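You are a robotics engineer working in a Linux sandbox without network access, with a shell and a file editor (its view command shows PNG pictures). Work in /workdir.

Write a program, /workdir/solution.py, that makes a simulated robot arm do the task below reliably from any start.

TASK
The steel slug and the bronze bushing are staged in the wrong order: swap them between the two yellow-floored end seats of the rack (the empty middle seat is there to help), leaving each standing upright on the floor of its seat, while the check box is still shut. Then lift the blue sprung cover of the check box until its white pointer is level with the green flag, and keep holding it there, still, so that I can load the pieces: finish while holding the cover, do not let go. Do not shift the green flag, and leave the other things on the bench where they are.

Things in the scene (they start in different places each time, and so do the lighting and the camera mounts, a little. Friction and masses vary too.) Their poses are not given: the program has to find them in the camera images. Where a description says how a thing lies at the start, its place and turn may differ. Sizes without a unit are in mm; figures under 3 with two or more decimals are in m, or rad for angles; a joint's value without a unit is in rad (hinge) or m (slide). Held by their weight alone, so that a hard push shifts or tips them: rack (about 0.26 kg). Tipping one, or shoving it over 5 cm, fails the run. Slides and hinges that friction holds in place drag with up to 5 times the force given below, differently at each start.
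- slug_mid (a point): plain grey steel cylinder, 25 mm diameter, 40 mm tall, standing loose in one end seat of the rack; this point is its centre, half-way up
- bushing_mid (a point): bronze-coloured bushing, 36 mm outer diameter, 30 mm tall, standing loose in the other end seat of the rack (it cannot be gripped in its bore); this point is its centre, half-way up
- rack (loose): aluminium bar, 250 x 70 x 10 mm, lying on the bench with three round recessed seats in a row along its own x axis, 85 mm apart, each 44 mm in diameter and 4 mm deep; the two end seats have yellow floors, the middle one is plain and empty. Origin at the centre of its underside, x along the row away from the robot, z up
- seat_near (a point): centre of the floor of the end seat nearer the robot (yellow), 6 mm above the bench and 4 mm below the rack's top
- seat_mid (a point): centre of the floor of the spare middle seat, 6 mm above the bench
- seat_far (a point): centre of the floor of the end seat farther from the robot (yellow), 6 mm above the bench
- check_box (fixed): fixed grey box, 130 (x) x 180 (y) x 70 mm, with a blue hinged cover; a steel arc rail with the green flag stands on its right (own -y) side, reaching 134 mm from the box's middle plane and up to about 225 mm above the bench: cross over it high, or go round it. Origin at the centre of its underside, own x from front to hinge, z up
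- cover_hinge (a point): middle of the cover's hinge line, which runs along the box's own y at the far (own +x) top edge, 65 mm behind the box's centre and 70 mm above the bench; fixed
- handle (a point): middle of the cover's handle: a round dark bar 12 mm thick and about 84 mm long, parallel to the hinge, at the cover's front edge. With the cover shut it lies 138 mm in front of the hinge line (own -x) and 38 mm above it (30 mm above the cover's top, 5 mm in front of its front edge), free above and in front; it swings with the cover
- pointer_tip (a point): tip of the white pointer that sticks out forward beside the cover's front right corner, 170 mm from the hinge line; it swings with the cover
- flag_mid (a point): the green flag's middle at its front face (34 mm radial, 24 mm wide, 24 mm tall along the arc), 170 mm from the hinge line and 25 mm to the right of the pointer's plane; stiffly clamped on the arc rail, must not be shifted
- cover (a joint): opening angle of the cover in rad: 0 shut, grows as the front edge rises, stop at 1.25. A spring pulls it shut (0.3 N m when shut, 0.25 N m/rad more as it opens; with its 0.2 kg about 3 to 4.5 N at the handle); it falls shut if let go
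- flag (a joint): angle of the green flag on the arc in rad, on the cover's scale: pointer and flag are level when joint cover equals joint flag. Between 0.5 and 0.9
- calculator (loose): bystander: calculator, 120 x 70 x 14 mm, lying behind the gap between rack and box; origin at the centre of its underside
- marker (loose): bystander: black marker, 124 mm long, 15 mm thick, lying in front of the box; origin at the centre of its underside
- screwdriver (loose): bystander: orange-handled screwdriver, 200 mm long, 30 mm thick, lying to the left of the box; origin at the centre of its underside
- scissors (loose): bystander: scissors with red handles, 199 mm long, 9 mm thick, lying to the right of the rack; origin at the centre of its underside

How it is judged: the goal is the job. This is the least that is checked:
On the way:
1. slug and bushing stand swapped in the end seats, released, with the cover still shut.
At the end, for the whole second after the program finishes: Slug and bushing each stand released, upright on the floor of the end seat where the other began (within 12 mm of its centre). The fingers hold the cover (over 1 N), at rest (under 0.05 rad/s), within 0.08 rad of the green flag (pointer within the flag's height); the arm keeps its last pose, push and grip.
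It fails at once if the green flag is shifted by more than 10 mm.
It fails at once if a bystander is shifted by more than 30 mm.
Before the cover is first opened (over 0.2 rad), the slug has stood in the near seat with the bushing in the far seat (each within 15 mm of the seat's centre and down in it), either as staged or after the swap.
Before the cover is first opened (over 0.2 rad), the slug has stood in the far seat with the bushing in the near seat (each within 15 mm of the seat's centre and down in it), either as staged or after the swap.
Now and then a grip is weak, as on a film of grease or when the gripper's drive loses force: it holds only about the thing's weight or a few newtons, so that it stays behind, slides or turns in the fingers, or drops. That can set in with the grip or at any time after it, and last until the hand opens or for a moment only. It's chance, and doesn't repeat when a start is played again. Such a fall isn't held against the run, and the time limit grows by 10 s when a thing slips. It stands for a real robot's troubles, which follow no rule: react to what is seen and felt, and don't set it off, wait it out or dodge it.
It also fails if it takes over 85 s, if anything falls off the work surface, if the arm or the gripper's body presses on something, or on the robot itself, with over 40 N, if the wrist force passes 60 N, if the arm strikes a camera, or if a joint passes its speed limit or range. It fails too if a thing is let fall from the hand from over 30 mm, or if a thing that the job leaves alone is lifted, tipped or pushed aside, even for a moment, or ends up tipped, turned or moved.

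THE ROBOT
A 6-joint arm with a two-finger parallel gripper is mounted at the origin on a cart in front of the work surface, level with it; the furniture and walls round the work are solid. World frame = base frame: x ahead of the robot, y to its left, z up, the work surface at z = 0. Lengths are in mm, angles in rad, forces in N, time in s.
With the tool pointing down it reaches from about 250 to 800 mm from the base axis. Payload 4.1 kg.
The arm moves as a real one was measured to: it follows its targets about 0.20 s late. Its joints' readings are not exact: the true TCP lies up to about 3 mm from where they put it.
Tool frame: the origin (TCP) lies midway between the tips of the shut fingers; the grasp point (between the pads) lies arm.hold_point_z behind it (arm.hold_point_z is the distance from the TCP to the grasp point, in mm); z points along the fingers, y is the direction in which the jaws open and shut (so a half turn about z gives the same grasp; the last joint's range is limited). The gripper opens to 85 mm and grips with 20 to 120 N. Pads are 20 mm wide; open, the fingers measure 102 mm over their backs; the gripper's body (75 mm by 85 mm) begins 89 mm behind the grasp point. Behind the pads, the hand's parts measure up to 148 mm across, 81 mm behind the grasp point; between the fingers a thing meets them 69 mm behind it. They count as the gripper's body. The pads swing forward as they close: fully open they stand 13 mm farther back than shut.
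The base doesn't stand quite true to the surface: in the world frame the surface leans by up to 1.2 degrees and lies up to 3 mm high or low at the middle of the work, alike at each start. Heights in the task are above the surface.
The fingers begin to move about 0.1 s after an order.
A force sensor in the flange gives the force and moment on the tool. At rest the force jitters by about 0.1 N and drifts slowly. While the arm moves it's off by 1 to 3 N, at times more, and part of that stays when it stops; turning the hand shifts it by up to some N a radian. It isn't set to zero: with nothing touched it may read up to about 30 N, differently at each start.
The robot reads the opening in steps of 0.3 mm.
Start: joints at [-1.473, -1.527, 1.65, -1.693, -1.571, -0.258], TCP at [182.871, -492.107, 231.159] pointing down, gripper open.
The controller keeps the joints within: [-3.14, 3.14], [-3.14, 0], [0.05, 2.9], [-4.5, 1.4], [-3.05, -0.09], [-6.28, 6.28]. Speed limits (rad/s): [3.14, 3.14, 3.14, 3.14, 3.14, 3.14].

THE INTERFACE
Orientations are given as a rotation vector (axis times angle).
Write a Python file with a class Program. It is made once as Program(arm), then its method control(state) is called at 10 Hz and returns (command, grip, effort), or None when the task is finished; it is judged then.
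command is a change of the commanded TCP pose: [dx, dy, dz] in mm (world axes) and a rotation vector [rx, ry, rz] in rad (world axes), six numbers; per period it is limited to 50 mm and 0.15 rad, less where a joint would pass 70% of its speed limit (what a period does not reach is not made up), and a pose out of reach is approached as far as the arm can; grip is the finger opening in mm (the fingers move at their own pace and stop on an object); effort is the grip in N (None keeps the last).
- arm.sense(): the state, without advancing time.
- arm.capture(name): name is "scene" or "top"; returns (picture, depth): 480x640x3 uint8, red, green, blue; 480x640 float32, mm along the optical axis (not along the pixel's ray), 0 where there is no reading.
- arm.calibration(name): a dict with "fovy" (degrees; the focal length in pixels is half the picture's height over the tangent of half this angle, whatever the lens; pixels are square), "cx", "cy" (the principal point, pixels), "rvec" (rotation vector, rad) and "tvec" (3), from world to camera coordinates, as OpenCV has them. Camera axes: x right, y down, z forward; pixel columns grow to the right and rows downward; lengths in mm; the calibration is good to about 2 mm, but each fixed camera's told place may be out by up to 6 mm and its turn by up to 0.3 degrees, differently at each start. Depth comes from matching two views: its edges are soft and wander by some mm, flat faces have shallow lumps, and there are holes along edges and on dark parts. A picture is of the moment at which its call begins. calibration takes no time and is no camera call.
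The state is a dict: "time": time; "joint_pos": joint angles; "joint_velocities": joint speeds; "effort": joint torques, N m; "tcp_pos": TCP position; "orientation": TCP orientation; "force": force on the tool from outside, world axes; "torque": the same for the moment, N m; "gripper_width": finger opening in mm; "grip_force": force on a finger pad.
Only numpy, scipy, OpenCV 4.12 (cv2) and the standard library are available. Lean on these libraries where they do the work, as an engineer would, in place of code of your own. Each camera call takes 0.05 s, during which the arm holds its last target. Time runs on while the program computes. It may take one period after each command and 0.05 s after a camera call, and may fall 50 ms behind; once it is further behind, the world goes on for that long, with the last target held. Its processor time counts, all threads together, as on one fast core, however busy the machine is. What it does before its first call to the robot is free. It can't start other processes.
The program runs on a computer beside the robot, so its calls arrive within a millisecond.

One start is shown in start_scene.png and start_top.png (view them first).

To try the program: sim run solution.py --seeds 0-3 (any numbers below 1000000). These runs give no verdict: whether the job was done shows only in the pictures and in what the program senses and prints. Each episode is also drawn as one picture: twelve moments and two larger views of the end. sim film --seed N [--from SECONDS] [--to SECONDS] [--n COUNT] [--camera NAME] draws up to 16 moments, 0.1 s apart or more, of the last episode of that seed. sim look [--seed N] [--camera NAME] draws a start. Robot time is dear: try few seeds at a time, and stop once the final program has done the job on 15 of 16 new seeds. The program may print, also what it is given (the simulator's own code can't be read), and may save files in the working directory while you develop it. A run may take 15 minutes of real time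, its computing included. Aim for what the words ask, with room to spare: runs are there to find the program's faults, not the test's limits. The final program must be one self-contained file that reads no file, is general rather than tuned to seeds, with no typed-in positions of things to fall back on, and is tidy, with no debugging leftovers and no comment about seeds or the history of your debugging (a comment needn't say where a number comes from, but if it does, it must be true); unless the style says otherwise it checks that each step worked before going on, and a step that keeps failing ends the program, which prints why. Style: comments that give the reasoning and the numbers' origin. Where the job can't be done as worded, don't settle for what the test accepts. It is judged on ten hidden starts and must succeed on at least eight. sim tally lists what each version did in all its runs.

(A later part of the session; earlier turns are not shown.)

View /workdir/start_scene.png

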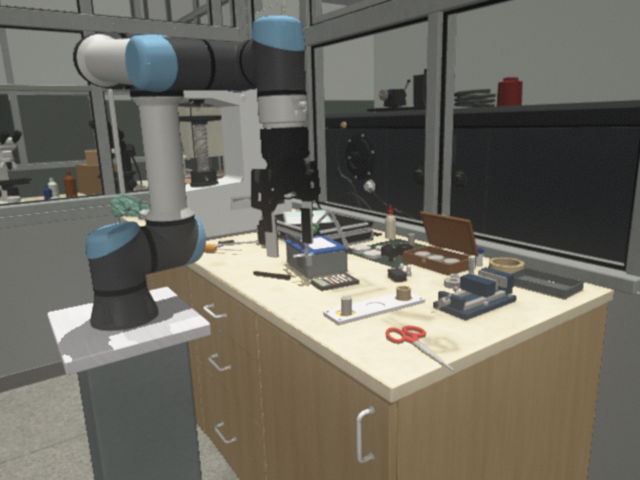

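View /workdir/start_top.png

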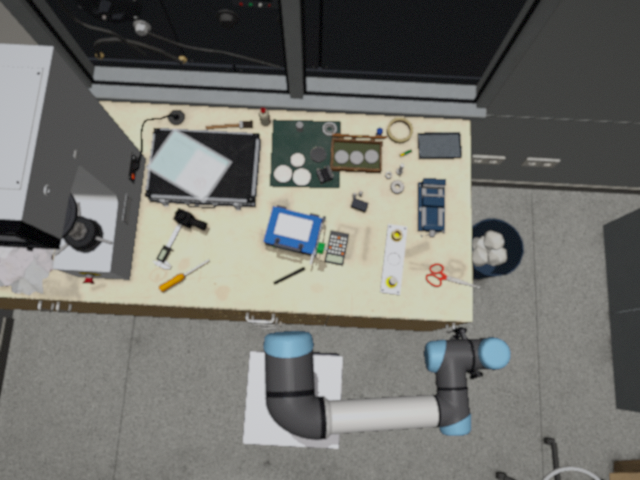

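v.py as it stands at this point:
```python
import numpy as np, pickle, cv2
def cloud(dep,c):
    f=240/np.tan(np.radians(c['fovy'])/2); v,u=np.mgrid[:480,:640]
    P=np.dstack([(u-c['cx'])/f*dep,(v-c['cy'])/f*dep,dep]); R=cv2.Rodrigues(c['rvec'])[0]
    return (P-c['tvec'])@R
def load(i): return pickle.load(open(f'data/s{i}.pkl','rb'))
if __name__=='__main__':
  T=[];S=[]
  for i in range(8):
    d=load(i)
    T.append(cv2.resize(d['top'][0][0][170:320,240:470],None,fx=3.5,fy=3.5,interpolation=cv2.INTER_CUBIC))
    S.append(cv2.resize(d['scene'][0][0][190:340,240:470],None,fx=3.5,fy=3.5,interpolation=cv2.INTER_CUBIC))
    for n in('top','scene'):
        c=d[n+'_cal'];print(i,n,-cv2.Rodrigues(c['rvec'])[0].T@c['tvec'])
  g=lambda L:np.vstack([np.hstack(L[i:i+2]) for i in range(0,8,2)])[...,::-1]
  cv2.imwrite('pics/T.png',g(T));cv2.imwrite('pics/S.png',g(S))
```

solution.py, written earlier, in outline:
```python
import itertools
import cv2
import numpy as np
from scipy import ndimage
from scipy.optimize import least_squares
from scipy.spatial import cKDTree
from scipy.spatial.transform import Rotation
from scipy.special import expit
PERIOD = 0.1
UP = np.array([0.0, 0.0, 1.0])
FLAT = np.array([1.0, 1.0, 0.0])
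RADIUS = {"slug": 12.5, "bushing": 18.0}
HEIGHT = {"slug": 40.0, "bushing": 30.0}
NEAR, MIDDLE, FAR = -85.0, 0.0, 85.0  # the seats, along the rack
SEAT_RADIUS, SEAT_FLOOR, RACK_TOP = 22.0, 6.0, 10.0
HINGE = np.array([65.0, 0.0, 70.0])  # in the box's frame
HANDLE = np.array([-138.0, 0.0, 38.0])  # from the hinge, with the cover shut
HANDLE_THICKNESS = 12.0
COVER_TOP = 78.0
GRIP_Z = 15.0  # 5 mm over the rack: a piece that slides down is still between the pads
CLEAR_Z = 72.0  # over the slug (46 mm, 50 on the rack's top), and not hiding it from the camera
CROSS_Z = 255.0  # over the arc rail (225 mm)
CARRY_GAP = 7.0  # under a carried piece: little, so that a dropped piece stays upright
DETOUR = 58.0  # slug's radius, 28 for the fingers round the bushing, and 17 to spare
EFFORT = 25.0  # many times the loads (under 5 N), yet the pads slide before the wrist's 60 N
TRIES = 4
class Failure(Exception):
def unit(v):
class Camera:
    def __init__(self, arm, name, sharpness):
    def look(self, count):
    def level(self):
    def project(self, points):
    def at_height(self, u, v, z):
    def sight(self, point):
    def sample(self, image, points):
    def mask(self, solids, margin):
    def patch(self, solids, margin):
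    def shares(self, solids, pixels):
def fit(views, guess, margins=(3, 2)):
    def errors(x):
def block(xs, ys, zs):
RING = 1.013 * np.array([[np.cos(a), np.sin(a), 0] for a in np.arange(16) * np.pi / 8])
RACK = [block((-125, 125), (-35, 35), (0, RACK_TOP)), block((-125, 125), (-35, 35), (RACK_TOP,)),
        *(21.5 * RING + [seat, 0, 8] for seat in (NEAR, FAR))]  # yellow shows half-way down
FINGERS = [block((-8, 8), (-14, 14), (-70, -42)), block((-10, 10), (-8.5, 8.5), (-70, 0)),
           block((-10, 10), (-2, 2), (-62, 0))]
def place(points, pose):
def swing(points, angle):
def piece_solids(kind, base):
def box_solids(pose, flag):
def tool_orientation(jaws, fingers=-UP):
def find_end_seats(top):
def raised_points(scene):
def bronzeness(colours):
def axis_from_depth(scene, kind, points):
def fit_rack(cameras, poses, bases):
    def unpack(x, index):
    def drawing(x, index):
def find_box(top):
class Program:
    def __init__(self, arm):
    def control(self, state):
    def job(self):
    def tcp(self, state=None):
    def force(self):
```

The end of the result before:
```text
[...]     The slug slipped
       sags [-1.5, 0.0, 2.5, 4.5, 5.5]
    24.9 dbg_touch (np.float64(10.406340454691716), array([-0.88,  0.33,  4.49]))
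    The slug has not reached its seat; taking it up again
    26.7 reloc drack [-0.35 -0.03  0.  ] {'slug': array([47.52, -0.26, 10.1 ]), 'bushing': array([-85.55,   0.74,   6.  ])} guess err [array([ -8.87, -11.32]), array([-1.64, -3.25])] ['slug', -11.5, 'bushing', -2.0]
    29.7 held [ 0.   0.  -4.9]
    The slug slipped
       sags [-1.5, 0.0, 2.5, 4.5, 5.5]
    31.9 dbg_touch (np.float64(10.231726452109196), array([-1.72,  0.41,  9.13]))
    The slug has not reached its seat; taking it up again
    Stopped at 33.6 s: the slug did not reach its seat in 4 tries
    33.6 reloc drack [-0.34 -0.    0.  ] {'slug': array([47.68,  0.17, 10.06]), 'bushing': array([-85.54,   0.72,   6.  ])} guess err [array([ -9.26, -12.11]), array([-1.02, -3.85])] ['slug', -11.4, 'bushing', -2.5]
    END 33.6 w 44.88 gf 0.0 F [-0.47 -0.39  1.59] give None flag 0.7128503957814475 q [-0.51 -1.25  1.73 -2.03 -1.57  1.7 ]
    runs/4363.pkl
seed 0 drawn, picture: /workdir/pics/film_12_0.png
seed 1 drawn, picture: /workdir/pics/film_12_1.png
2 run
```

```bash
cd /workdir; cat > rec.py <<'E'
_B2=Program
class Program(_B2):
    def sag(s,kind):
        st=s.arm.sense();pic,dep=s.arm.capture('scene')
        s.shots.append(('sag',st['time'],pic[200:380,240:470].copy(),kind,s.tcp(st),s.held,s.orientation.as_matrix(),dep[200:380,240:470].copy()))
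        return 0
E
cat solution.py devtail.py rec.py > dev.py; sim run dev.py --seeds 0-2 | grep -v sags
```

```text
seed 0: ran (12.57 s, 0.33 s of it while the program computed)
  peaks (forces smoothed over 0.04 s; joint_speed as a share of its limit): {'wrist_N': 44.72, 'joint_speed': 0.6}
  printed:
    0.0 hand_eye [0. 0. 0.]
    0.0 rack [ 531.03 -312.15   -0.24]
    0.0 detour_side -1
    0.0 detour_floor 10.0
    0.0 top_offset [ 1.02 -6.33  0.  ]
    3.5 hand_eye [-2.12 -5.3   0.48]
    7.2 held [ 0.  0. -9.]
    Stopped at 11.1 s: the arm does not reach its target
    END 11.1 w 22.185000000000002 gf 31.4 F [-4.68  7.72 43.91] give None flag 0.7611568958914741 q [-0.74 -1.14  1.71 -2.13 -1.58  1.56]
    runs/3683.pkl
seed 1: ran (46.88 s, 0.43 s of it while the program computed)
  peaks (forces smoothed over 0.04 s; joint_speed as a share of its limit): {'wrist_N': 55.65, 'joint_speed': 0.57}
  printed:
    0.0 hand_eye [0. 0. 0.]
    0.0 rack [ 519.12 -178.2     0.23]
    0.0 detour_side -1
    0.0 detour_floor 10.0
    0.0 top_offset [ 8.95 -8.61  0.  ]
    3.7 hand_eye [ 0.54 -2.68 -2.74]
    7.4 held [ 0.  0. -9.]
    12.2 dbg_touch (np.float64(3.7356511152913114), array([-0.22, -0.31,  3.17]))
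    13.9 reloc drack [-0.24  0.18 -0.  ] {'slug': array([-0.66,  1.26,  6.  ]), 'bushing': array([-84.29,   2.35,   6.  ])} guess err [array([-2.86, -6.09]), array([-2.79, -4.43])] ['slug', -4.4, 'bushing', -4.6]
    17.2 held [ 0.  0. -9.]
    23.4 dbg_touch (np.float64(6.724902754170529), array([-0.8 ,  0.49,  5.6 ]))
    25.2 reloc drack [0.09 0.13 0.  ] {'slug': array([-2.61, -1.11,  6.  ]), 'bushing': array([81.96, -1.01,  6.  ])} guess err [array([-0.69, -1.78]), array([-1.73, -3.37])] ['bushing', -0.8, 'slug', -0.8]
    28.4 held [ 0.  0. -9.]
    32.8 dbg_touch (np.float64(5.976480271433022), array([-1.29,  0.82,  6.39]))
    34.6 reloc drack [-0.27  0.3  -0.  ] {'slug': array([-86.84,  -1.  ,   6.  ]), 'bushing': array([82.4 , -1.17,  6.  ])} guess err [array([-0.61, -1.67]), array([ 0.56, -1.15])] ['bushing', -0.2, 'slug', 1.8]
    37.6 dbg_box (array([530.96, 208.9 ,  -0.14]), np.float64(0.7128503957814475), array([531.41, 211.75,  -0.15,   0.69, 522.15, 217.87]))
    END 45.4 w 9.945 gf 24.4 F [-6.08  2.77 -2.25] give [-4.03  1.03  2.48] flag 0.6932698788397169 q [ 0.25 -1.61  2.09 -2.52 -1.75  1.92]
    runs/4363.pkl
seed 2: ran (46.45 s, 0.55 s of it while the program computed)
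  peaks (forces smoothed over 0.04 s; joint_speed as a share of its limit): {'wrist_N': 42.87, 'joint_speed': 0.55}
  printed:
    0.0 hand_eye [0. 0. 0.]
    0.0 rack [ 474.74 -160.49   -0.2 ]
    0.0 detour_side -1
    0.0 detour_floor 10.0
    0.0 top_offset [-8.43 -1.04  0.  ]
    3.8 hand_eye [-4.17  2.48 -2.3 ]
    7.5 held [ 0.  0. -9.]
    11.8 dbg_touch (np.float64(6.004949563934218), array([-0.78,  0.67,  6.81]))
    13.6 reloc drack [ 0.   -0.17 -0.  ] {'slug': array([-0.89, -3.23,  6.  ]), 'bushing': array([-85.86,   0.35,   6.  ])} guess err [array([2.15, 1.63]), array([-0.41,  1.5 ])] ['slug', 5.2, 'bushing', 2.9]
    16.9 held [ 0.  0. -9.]
    23.2 dbg_touch (np.float64(6.74779488006692), array([-1.31,  1.01,  7.63]))
    25.0 reloc drack [-0.03 -0.27 -0.01] {'slug': array([0.9 , 0.64, 6.  ]), 'bushing': array([85.47,  2.05,  6.  ])} guess err [array([-0.82, -1.63]), array([ 0.13, -2.29])] ['bushing', 0.7, 'slug', 0.6]
    28.3 held [ 0.  0. -9.]
    32.6 dbg_touch (np.float64(5.996174579646823), array([-1.81,  0.8 ,  7.38]))
    34.4 reloc drack [-0.08 -0.26 -0.01] {'slug': array([-85.64,  -2.25,   6.  ]), 'bushing': array([85.99,  2.99,  6.  ])} guess err [array([-0.16, -0.55]), array([0.17, 1.12])] ['bushing', 0.2, 'slug', 3.7]
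    37.1 dbg_box (array([562.64, 131.73,   0.19]), np.float64(0.8123966150970465), array([563.28, 134.05,   0.18,   0.82, 570.73, 132.98]))
    END 45.0 w 9.690000000000001 gf 24.4 F [-6.82  0.1  -1.62] give [-4.01  0.22  3.5 ] flag 0.8152205158343855 q [-0.08 -1.62  2.05 -2.46 -1.44  1.34]
    runs/3448.pkl
seed 0 drawn, picture: /workdir/pics/film_15_0.png
seed 1 drawn, picture: /workdir/pics/film_15_1.png
seed 2 drawn, picture: /workdir/pics/film_15_2.png
3 run
```

```bash
cd /workdir; cat > an.py <<'E'
import pickle,sys,cv2,numpy as np
import solution as S
np.set_printoptions(precision=2,suppress=True,linewidth=200)
def load(n):
    d=pickle.load(open(f'runs/{n}.pkl','rb'));cams={}
    for k,v in d['cams'].items():
        c=S.Camera.__new__(S.Camera);c.__dict__.update(v);cams[k]=c
    return d,cams
def up(im,k): return cv2.resize(im,None,fx=k,fy=k,interpolation=0)
def grid(T,n):
    T=T+[T[0]*0]*(-len(T)%n);return np.vstack([np.hstack(T[i:i+n]) for i in range(0,len(T),n)])[...,::-1]
E
cat > a1.py <<'E'
from an import *
T=[]
for n,stp in((3683,1),(4363,3)):
    d,c=load(n);sc=c['scene']
    for s in [s for s in d['shots'] if s[0]=='sag'][::stp]:
        b=s[4]+s[5];al,ac=sc.sight(b);uv=sc.project(b-S.RADIUS[s[3]]*al)-[240,200];u,v=uv.astype(int)
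        im=up(s[2][v-28:v+12,u-16:u+16],5);cv2.circle(im,(int((uv[0]-u+16.5)*5),int((uv[1]-v+28.5)*5)),2,(255,0,0),-1);cv2.putText(im,'%.1f'%s[1],(2,12),0,.45,(0,0,255));T.append(im)
cv2.imwrite('pics/A.png',grid(T,10))
for n,lo,hi in((3683,6,12),(4363,10,12.5),(4363,39,46)):
    d,c=load(n)
    for l in d['log']:
        if lo<l[0]<hi:print(round(l[0],2),l[1],l[2]-d['log'][60][2],round(l[3],1),round(l[4],1))
    print()
E
python3 a1.py
```

View /workdir/pics/A.png

View /workdir/pics/film_15_1.png

```text
6.03 [ 616.63 -325.51   20.1 ] [-0.12  0.18 -2.02] 49.0 0.0
6.12 [ 616.58 -325.52   17.88] [-0.09 -0.02 -2.23] 49.0 0.0
6.22 [ 616.55 -325.53   16.98] [-0.07 -0.41 -2.21] 49.0 0.0
6.33 [ 616.56 -325.53   16.61] [ 0.   -0.36 -1.95] 49.0 0.0
6.42 [ 616.57 -325.54   16.49] [-0.03 -0.19 -2.21] 49.0 0.0
6.53 [ 616.58 -325.53   16.44] [-0.03 -0.13 -2.09] 43.1 0.0
6.62 [ 616.59 -325.51   16.44] [-0.15 -0.12 -1.87] 37.0 0.0
6.72 [ 616.6  -325.51   16.42] [ 0.24 -0.21 -1.84] 30.9 0.0
6.83 [ 616.59 -325.52   16.45] [ 0.23 -0.12 -1.85] 25.0 0.0
6.92 [ 616.71 -325.62   16.67] [ 0.    0.19 -0.26] 23.0 26.4
7.03 [ 616.72 -325.6    16.66] [ 0.18  0.04 -0.16] 23.0 26.5
7.12 [ 616.7  -325.64   16.66] [ 0.02 -0.23 -0.11] 23.0 26.5
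7.22 [ 616.7  -325.64   16.67] [0. 0. 0.] 23.0 26.5
7.33 [ 616.64 -325.6    16.71] [ 0.32 -0.05 -2.53] 23.0 26.3
7.47 [ 616.49 -325.45   18.17] [ 0.12 -0.1  -4.12] 23.5 18.6
7.62 [ 616.67 -325.51   22.2 ] [-0.11  0.02 -4.41] 23.5 15.8
7.78 [ 616.73 -325.59   25.6 ] [ 0.04  0.14 -4.1 ] 23.0 18.5
7.92 [ 616.74 -325.52   26.82] [ 0.06  0.01 -4.04] 23.0 19.1
8.07 [ 616.74 -325.54   27.14] [ 0.22  0.07 -4.22] 23.0 19.1
8.22 [ 616.55 -325.6    27.23] [ 0.23 -0.3  -3.97] 23.0 19.1
8.38 [ 614.11 -324.94   27.24] [ 0.6  -0.64 -4.24] 23.0 19.1
8.53 [ 607.21 -323.42   27.46] [ 0.68 -0.09 -4.11] 23.0 19.1
8.68 [ 596.2  -321.08   28.01] [ 2.19 -1.01 -3.37] 23.0 19.1
8.82 [ 582.2  -318.     28.33] [ 1.77 -0.44 -3.86] 23.0 19.1
8.97 [ 567.34 -314.68   28.74] [ 1.68 -1.32 -2.74] 23.0 19.0
9.12 [ 553.46 -311.56   29.06] [ 1.41 -0.44 -2.79] 23.0 19.0
9.28 [ 542.59 -309.1    29.34] [ 1.14 -0.29 -2.42] 22.2 27.7
9.43 [ 536.46 -307.7    29.48] [ 0.89 -0.5  -2.76] 22.2 27.7
9.57 [ 534.41 -307.23   29.52] [ 1.47 -0.65 -2.58] 22.2 27.8
9.72 [ 533.89 -307.09   29.52] [ 1.38 -0.83 -2.53] 22.2 27.8
9.88 [ 533.78 -307.06   29.48] [ 1.49 -0.55 -1.38] 22.2 27.8
9.97 [ 533.93 -307.08   29.22] [0.19 1.31 6.74] 22.2 28.5
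10.07 [ 534.36 -307.4    28.76] [-1.59  4.18 21.87] 22.2 29.7
10.18 [ 534.88 -307.76   28.39] [-2.37  5.84 33.76] 22.2 30.7
10.28 [ 535.16 -307.97   28.26] [-3.39  6.51 38.98] 22.2 31.2
10.38 [ 535.27 -308.06   28.17] [-3.56  7.2  41.15] 22.2 31.4
10.47 [ 535.33 -308.11   28.13] [-3.59  6.98 41.5 ] 22.2 31.4
10.57 [ 535.32 -308.1    28.13] [-3.88  7.27 41.47] 22.2 31.4
10.68 [ 535.37 -308.15   28.15] [-3.56  7.11 41.67] 22.2 31.4
10.78 [ 535.34 -308.15   28.12] [-3.44  7.14 41.64] 22.2 31.4
10.88 [ 535.37 -308.14   28.13] [-3.45  7.09 41.74] 22.2 31.4
10.97 [ 535.38 -308.12   28.13] [-3.53  6.84 41.77] 22.2 31.4
11.07 [ 535.38 -308.11   28.16] [-3.7   7.15 41.65] 22.2 31.4

10.05 [ 518.96 -175.62   28.54] [ 0.16  0.33 -3.64] 23.0 26.0
10.15 [ 518.97 -175.62   27.96] [ 0.32  0.13 -3.45] 23.0 26.0
10.25 [ 518.91 -175.61   26.57] [ 0.22  0.02 -3.73] 23.0 26.0
10.35 [ 518.84 -175.57   25.06] [ 0.03 -0.11 -3.55] 23.0 26.0
10.45 [ 518.82 -175.57   24.2 ] [ 0.18  0.32 -3.36] 23.0 26.0
10.55 [ 518.82 -175.57   23.82] [ 0.31  0.27 -3.57] 23.0 26.0
10.65 [ 518.8  -175.57   23.66] [ 0.18  0.29 -3.4 ] 23.0 26.0
10.75 [ 518.84 -175.58   23.38] [ 0.28  0.3  -3.5 ] 23.0 26.0
10.85 [ 518.8  -175.59   22.86] [ 0.1   0.46 -3.19] 23.0 25.0
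10.95 [ 518.88 -175.66   22.46] [-0.14  0.5   0.4 ] 23.0 22.7
11.05 [ 518.97 -175.72   22.02] [-0.04  0.47 -0.32] 23.5 16.1
11.15 [ 518.98 -175.69   21.43] [ 0.21  0.23 -0.66] 23.5 16.2
11.25 [ 518.97 -175.71   20.84] [ 0.19  0.12 -0.27] 23.5 16.4
11.35 [ 518.98 -175.71   20.26] [ 0.4   0.18 -0.47] 23.5 16.6
11.45 [ 518.95 -175.71   19.66] [ 0.36 -0.06 -0.33] 23.5 16.3
11.55 [ 518.96 -175.68   19.04] [ 0.42  0.06 -0.12] 23.5 16.3
11.65 [ 518.94 -175.69   18.44] [ 0.28 -0.08 -0.35] 23.5 16.3
11.75 [ 518.95 -175.69   17.87] [ 0.28  0.17 -0.37] 23.5 16.3
11.85 [ 518.91 -175.68   17.25] [ 0.04 -0.28 -0.12] 23.5 16.3
11.95 [ 518.92 -175.67   16.64] [ 0.11 -0.26 -0.23] 23.5 16.3
12.05 [ 518.9  -175.7    16.06] [ 0.2  -0.27 -0.22] 23.5 16.3
12.15 [ 518.88 -175.66   15.46] [ 0.16 -0.06 -0.4 ] 23.5 16.3
12.25 [ 518.88 -175.68   14.93] [ 0.42  0.03 -0.33] 23.5 16.3
12.35 [ 518.75 -175.61   14.95] [ 0.23 -0.22 -2.63] 23.5 16.1
12.45 [ 518.75 -175.59   15.21] [ 0.02 -0.09 -1.6 ] 29.3 0.0

39.08 [442.22 225.79 149.14] [ 0.04  0.12 -1.7 ] 40.0 0.0
39.18 [442.81 225.8  148.04] [ 0.06  0.38 -1.  ] 40.0 0.0
39.28 [444.65 225.57 145.13] [-0.5   0.11 -1.36] 40.0 0.0
39.38 [447.78 225.17 139.83] [-0.29  0.61 -1.59] 40.0 0.0
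39.48 [451.97 224.64 132.77] [-0.19  0.68 -1.66] 40.0 0.0
39.58 [456.66 223.96 124.74] [ 0.15 -0.09 -1.91] 40.0 0.0
39.68 [461.25 223.3  116.8 ] [ 0.12  0.21 -1.76] 40.0 0.0
39.78 [465.13 222.72 110.06] [-0.06  0.3  -1.95] 40.0 0.0
39.88 [467.68 222.35 105.49] [-0.22 -0.14 -2.01] 40.0 0.0
39.98 [469.01 222.13 103.27] [ 0.   -0.02 -2.01] 40.0 0.0
40.08 [469.58 222.07 102.34] [-0.12 -0.25 -1.78] 40.0 0.0
40.18 [469.81 222.04 101.99] [ 0.09  0.1  -1.84] 40.0 0.0
40.28 [469.88 222.03 101.84] [-0.12  0.26 -1.57] 40.0 0.0
40.38 [469.93 222.02 101.83] [-0.12  0.15 -1.31] 34.2 0.0
40.48 [469.96 222.02 101.8 ] [-0.09  0.25 -1.57] 28.1 0.0
40.58 [469.61 222.08 101.45] [-4.64  0.39 -0.68] 22.2 1.9
40.68 [468.11 222.47 100.17] [-27.69   1.27   4.95] 16.3 10.8
40.78 [466.59 222.78  98.98] [-52.54   1.21  12.38] 10.5 22.5
40.88 [466.58 222.77  99.01] [-53.15   0.85  12.51] 10.2 26.4
40.98 [466.58 222.8   99.02] [-52.89   0.82  12.32] 10.2 26.4
41.08 [466.57 222.81  99.02] [-52.76   0.71  12.16] 10.2 26.4
41.18 [466.56 222.8   98.99] [-52.85   0.86  12.21] 10.2 26.4
41.28 [466.45 222.86  99.08] [-47.82   1.52   9.4 ] 10.2 25.9
41.38 [466.32 222.78 100.4 ] [-26.17   2.5    1.53] 10.2 24.5
41.48 [466.47 222.68 102.7 ] [-3.02  3.72 -5.9 ] 9.9 24.3
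41.58 [466.78 222.56 104.92] [ 13.72   4.69 -11.86] 9.9 24.1
41.68 [467.26 222.41 106.95] [ 21.41   5.7  -14.94] 9.9 24.1
41.78 [467.94 222.32 108.9 ] [ 20.7   5.2 -14.7] 9.9 24.2
41.88 [468.76 222.26 110.82] [ 12.88   3.81 -12.63] 9.9 24.7
41.98 [469.75 222.12 112.9 ] [ 2.19  2.78 -8.62] 9.9 25.4
42.08 [470.87 222.03 115.35] [-8.79  0.91 -4.24] 9.9 26.2
42.18 [472.2  221.9  118.27] [-16.29   0.23  -1.01] 9.9 26.7
42.28 [473.76 221.69 121.72] [-19.67  -0.48   1.63] 9.9 27.0
42.38 [475.51 221.43 125.57] [-19.68   0.26   1.49] 9.9 26.9
42.48 [477.5  221.11 129.76] [-15.59   0.42  -0.35] 9.9 26.5
42.58 [479.68 220.73 134.02] [-10.23   1.57  -2.18] 9.9 25.9
42.68 [482.05 220.34 138.3 ] [-5.12  2.08 -5.16] 9.9 25.4
42.78 [484.56 219.95 142.39] [-3.12  1.81 -6.5 ] 9.9 25.2
42.88 [487.21 219.52 146.33] [-4.9   2.7  -5.56] 9.9 25.2
42.98 [490.05 219.12 150.22] [-7.73  2.57 -3.23] 9.9 25.4
43.08 [493.   218.68 153.99] [-10.85   2.13  -0.48] 9.9 25.6
43.18 [496.08 218.23 157.66] [-12.78   2.75   2.  ] 9.9 25.8
43.28 [499.11 217.78 161.12] [-13.2   2.7   1.9] 9.9 25.7
43.38 [502.11 217.34 164.4 ] [-11.87   2.47   1.67] 9.9 25.5
43.48 [504.97 216.91 167.36] [-9.42  3.03 -0.11] 9.9 25.2
43.58 [507.76 216.49 170.07] [-8.4   3.32 -1.65] 9.9 25.0
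43.68 [510.36 216.1  172.48] [-7.57  3.   -1.87] 9.9 24.8
43.78 [512.76 215.72 174.54] [-7.44  3.88 -1.92] 9.9 24.8
43.88 [514.99 215.4  176.42] [-7.61  3.2  -1.61] 9.9 24.7
43.98 [516.88 215.12 177.92] [-7.59  3.38 -1.31] 9.9 24.7
44.08 [518.43 214.88 179.11] [-7.73  2.99 -1.09] 9.9 24.7
44.18 [519.56 214.73 180.  ] [-7.18  3.23 -1.8 ] 9.9 24.6
44.28 [520.22 214.64 180.5 ] [-7.51  3.22 -1.96] 9.9 24.6
44.38 [520.53 214.63 180.77] [-6.75  3.22 -2.59] 9.9 24.5
44.48 [520.65 214.56 180.86] [-6.38  2.82 -3.24] 9.9 24.4
44.58 [520.64 214.56 180.86] [-6.21  2.74 -3.4 ] 9.9 24.4
44.68 [520.66 214.56 180.88] [-6.09  2.61 -3.79] 9.9 24.4
44.78 [520.67 214.58 180.9 ] [-6.16  2.66 -3.8 ] 9.9 24.4
44.88 [520.67 214.56 180.86] [-6.17  2.73 -3.96] 9.9 24.4
44.98 [520.68 214.57 180.89] [-5.92  2.64 -3.88] 9.9 24.4
45.08 [520.64 214.56 180.85] [-6.1   2.86 -3.89] 9.9 24.4
45.18 [520.66 214.56 180.88] [-6.07  2.71 -3.89] 9.9 24.4
45.28 [520.68 214.55 180.9 ] [-6.08  2.82 -3.69] 9.9 24.4
45.38 [520.68 214.56 180.91] [-6.03  2.88 -3.95] 9.9 24.4
```

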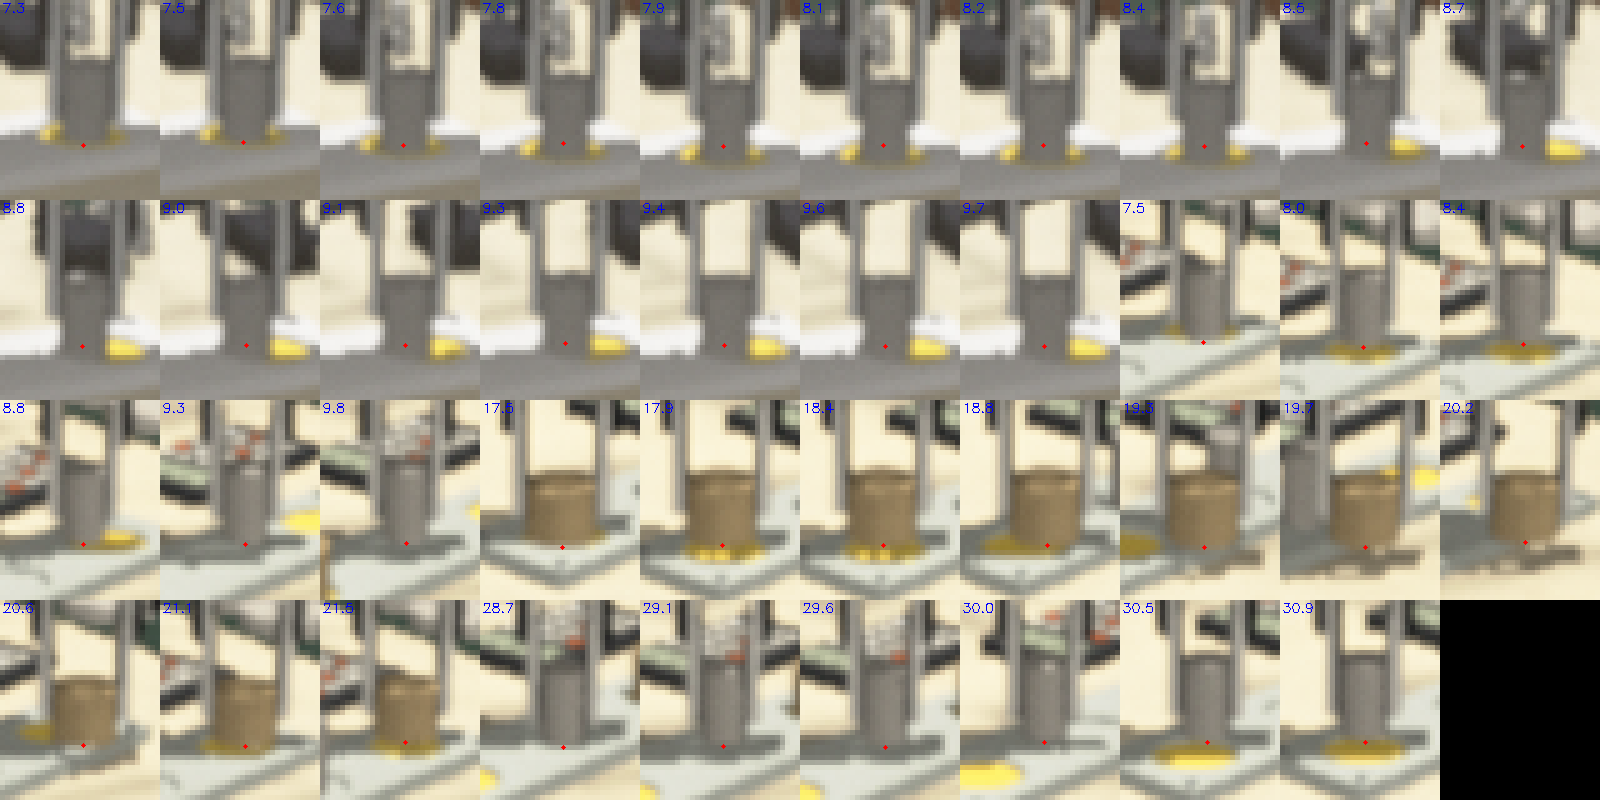

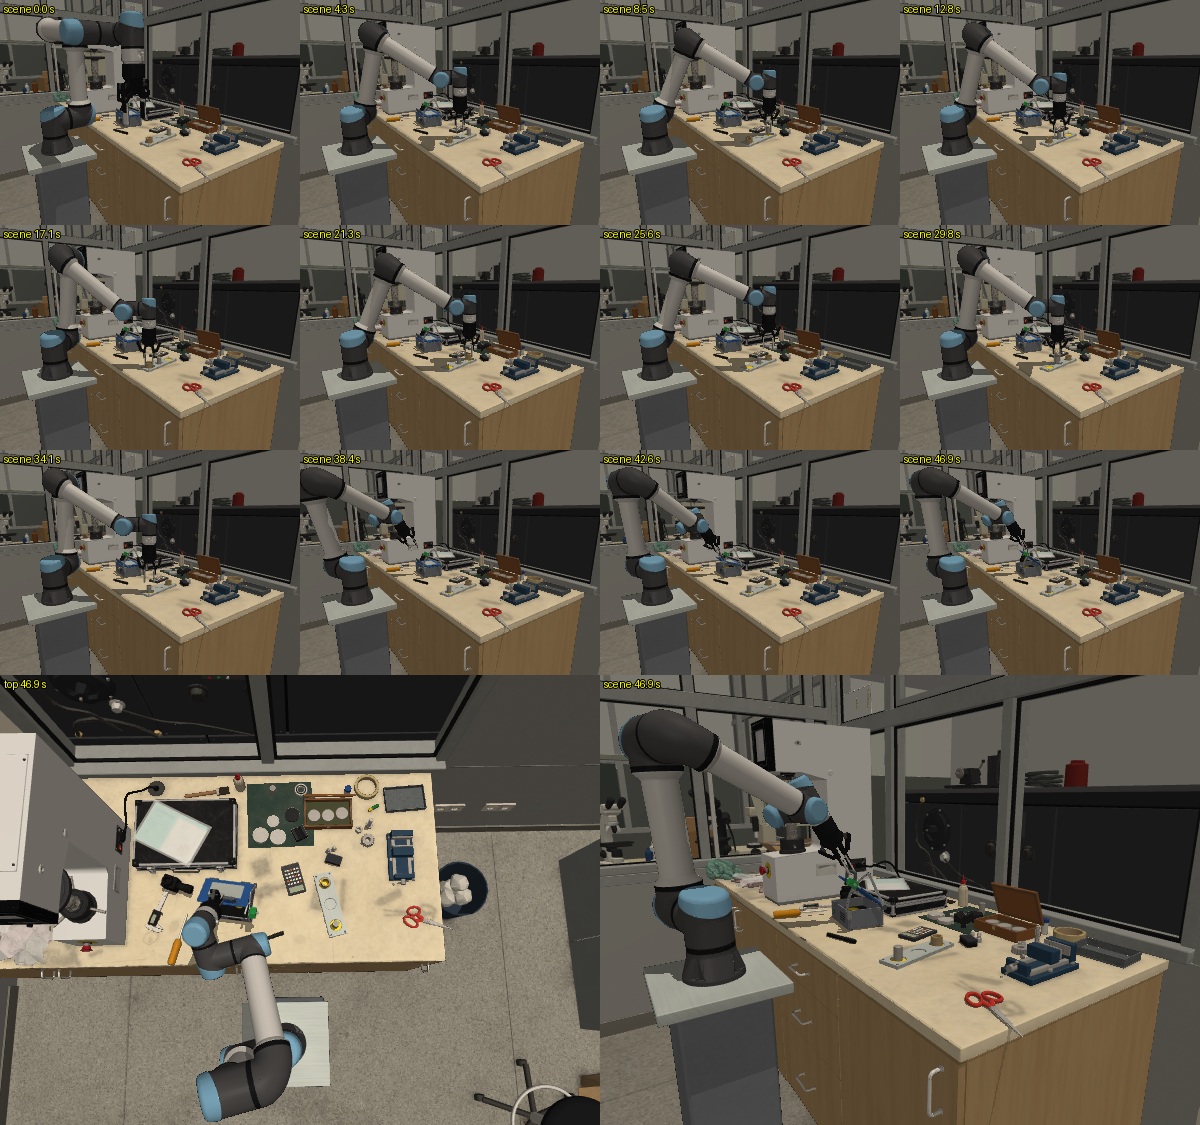

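```bash
cd /workdir; cat > a2.py <<'E'
from an import *
for n in (3683,4363,3448):
    d,c=load(n);sc=c['scene'];last=-9;L=d['log'];tt=np.array([l[0] for l in L])
    for s in [s for s in d['shots'] if s[0]=='sag']:
        kind=s[3];b=s[4]+s[5];al,ac=sc.sight(b);r=S.RADIUS[kind];H=S.HEIGHT[kind]
        pic=np.zeros((480,640,3),'f4');pic[200:380,240:470]=s[2]
        dep=np.zeros((480,640),'f4');dep[200:380,240:470]=s[7]
        slope=(sc.eye[2]-b[2])/np.linalg.norm((b-sc.eye)[:2])
        def prof(drop,im=pic,z=np.arange(0,H+r*slope-3,1.)):
            return sc.sample(im,b+(z-drop)[:,None,None]*S.UP+np.array([-4,0,4])[:,None]*ac).mean(1)
        if s[1]-last>1: ref=prof(0);print(n,kind)
        last=s[1]
        e=np.array([np.sqrt(((prof(k)-ref)**2).mean()) for k in range(0,17)])
        rng=((b+H*S.UP-sc.eye)@sc.rotation.T)[2]
        fg=((dep>0)&(abs(dep-rng)<30)).astype('f4')
        z=np.arange(H-20,H+20,1.);top=prof(0,fg,z).sum()+z[0]-H-r*slope
        l=L[np.argmin(abs(tt-s[1]))]
        print('  %.1f e0 %.0f best %d %.0f  depthtop %.1f gf %.1f w %.1f'%(s[1],e[0],e.argmin(),e.min(),top,l[4],l[3]))
E
python3 a2.py
cat > a3.py <<'E'
from solution import *
from v import load
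np.set_printoptions(precision=2,suppress=True,linewidth=200)
import solution
class Arm:
    def __init__(s,d):s.d=d;s.k=0
    def calibration(s,n):return s.d[n+'_cal']
    def capture(s,n):s.k+=1;return s.d[n][s.k%4]
for i in range(8):
    d=load(i);p=Program(Arm(d));p.state=d['st'];p.survey()
    kinds=sorted(p.bases,key=lambda k:-np.linalg.norm(p.bases[k]-p.scene.eye))
    def draw(x,off): return [place(s,p.rack-off) for s in RACK]+[s for j,k in enumerate(kinds) for s in piece_solids(k,p.bases[k]+x[3*j:3*j+3]-off)]
    x=fit([(p.scene,lambda x:draw(x,np.zeros(3))),(p.top,lambda x:draw(x,p.top_offset))],[2,2,1,-2,-2,1],(3,2,2))
    print(i,kinds,x,p.detour_side,p.detour_floor,p.top_box,round(p.flag,3))
E
python3 a3.py
```

```text
3683 slug
  7.3 e0 0 best 0 0  depthtop -6.1 gf 26.3 w 23.0
  7.5 e0 3 best 1 2  depthtop -4.9 gf 18.6 w 23.5
  7.6 e0 27 best 6 1  depthtop -9.0 gf 15.8 w 23.5
  7.8 e0 33 best 9 1  depthtop -13.2 gf 18.5 w 23.0
  7.9 e0 34 best 11 2  depthtop -16.1 gf 19.1 w 23.0
  8.1 e0 36 best 11 1  depthtop -13.9 gf 19.1 w 23.0
  8.2 e0 36 best 11 1  depthtop -14.7 gf 19.1 w 23.0
  8.4 e0 31 best 11 2  depthtop -14.4 gf 19.1 w 23.0
  8.5 e0 11 best 9 2  depthtop -15.1 gf 19.1 w 23.0
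  8.7 e0 21 best 10 3  depthtop -14.4 gf 19.1 w 23.0
  8.8 e0 20 best 10 3  depthtop -14.1 gf 19.1 w 23.0
  9.0 e0 22 best 10 2  depthtop -14.6 gf 19.0 w 23.0
  9.1 e0 49 best 10 3  depthtop -12.8 gf 19.0 w 23.0
  9.3 e0 52 best 10 3  depthtop -13.3 gf 27.7 w 22.2
  9.4 e0 53 best 10 3  depthtop -12.4 gf 27.7 w 22.2
  9.6 e0 53 best 11 4  depthtop -12.9 gf 27.8 w 22.2
  9.7 e0 53 best 11 3  depthtop -12.1 gf 27.8 w 22.2
4363 slug
  7.5 e0 0 best 0 0  depthtop -3.4 gf 26.1 w 23.0
  7.7 e0 7 best 0 7  depthtop -4.9 gf 26.0 w 23.0
  7.8 e0 4 best 1 3  depthtop -4.9 gf 26.0 w 23.0
  8.0 e0 7 best 1 6  depthtop -3.6 gf 26.0 w 23.0
  8.1 e0 8 best 1 8  depthtop -4.9 gf 26.0 w 23.0
  8.2 e0 7 best 1 6  depthtop -5.2 gf 26.0 w 23.0
  8.4 e0 7 best 1 6  depthtop -5.2 gf 26.0 w 23.0
  8.6 e0 9 best 0 9  depthtop -4.6 gf 26.0 w 23.0
  8.7 e0 5 best 1 4  depthtop -3.4 gf 26.0 w 23.0
  8.8 e0 2 best 0 2  depthtop -6.1 gf 26.0 w 23.0
  9.0 e0 3 best 0 3  depthtop -4.3 gf 26.0 w 23.0
  9.2 e0 7 best 0 7  depthtop -7.8 gf 26.0 w 23.0
  9.3 e0 11 best 13 8  depthtop -4.5 gf 26.0 w 23.0
  9.4 e0 12 best 13 10  depthtop -4.6 gf 26.0 w 23.0
  9.6 e0 3 best 0 3  depthtop -1.8 gf 26.0 w 23.0
  9.8 e0 8 best 0 8  depthtop -5.4 gf 26.0 w 23.0
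  9.9 e0 8 best 0 8  depthtop -5.2 gf 26.0 w 23.0
4363 bushing
  17.3 e0 0 best 0 0  depthtop -5.7 gf 24.8 w 33.4
0 ['slug', 'bushing'] [-0.55 -0.64  1.32 -0.29  0.09  0.04] -1 10.0 [530.23 126.67   0.14] 0.767
1 ['slug', 'bushing'] [ 0.02  0.07  0.86  0.18  0.72 -0.72] -1 10.0 [521.96 217.52  -0.14] 0.713
2 ['slug', 'bushing'] [ 0.2   0.25  0.51 -2.25 -3.49  1.24] -1 10.0 [570.69 132.7    0.19] 0.816
3 ['slug', 'bushing'] [ 0.45  0.19  0.21  0.81  1.3  -0.89] -1 10.0 [541.82 210.7   -0.1 ] 0.806
4 ['slug', 'bushing'] [-0.01  0.    0.74  0.17  0.65 -0.7 ] -1 10.0 [512.41 151.63   0.18] 0.915
5 ['bushing', 'slug'] [ 0.33 -0.18  0.97 -0.21 -0.29  1.33] -1 13.328384 [552.05 186.88  -0.04] 0.742
6 ['bushing', 'slug'] [ 0.21  0.28  1.11 -0.08 -0.01  0.16] -1 10.0 [528.1  181.73  -0.18] 0.642
7 ['slug', 'bushing'] [ 0.24  0.17  0.26  0.03  0.06 -0.09] -1 10.0 [571.07  93.18   0.2 ] 0.851
Traceback (most recent call last):
  File "/workdir/a2.py", line 13, in <module>
    e=np.array([np.sqrt(((prof(k)-ref)**2).mean()) for k in range(0,17)])
                          ~~~~~~~^~~~
ValueError: operands could not be broadcast together with shapes (34,3) (35,3)
```

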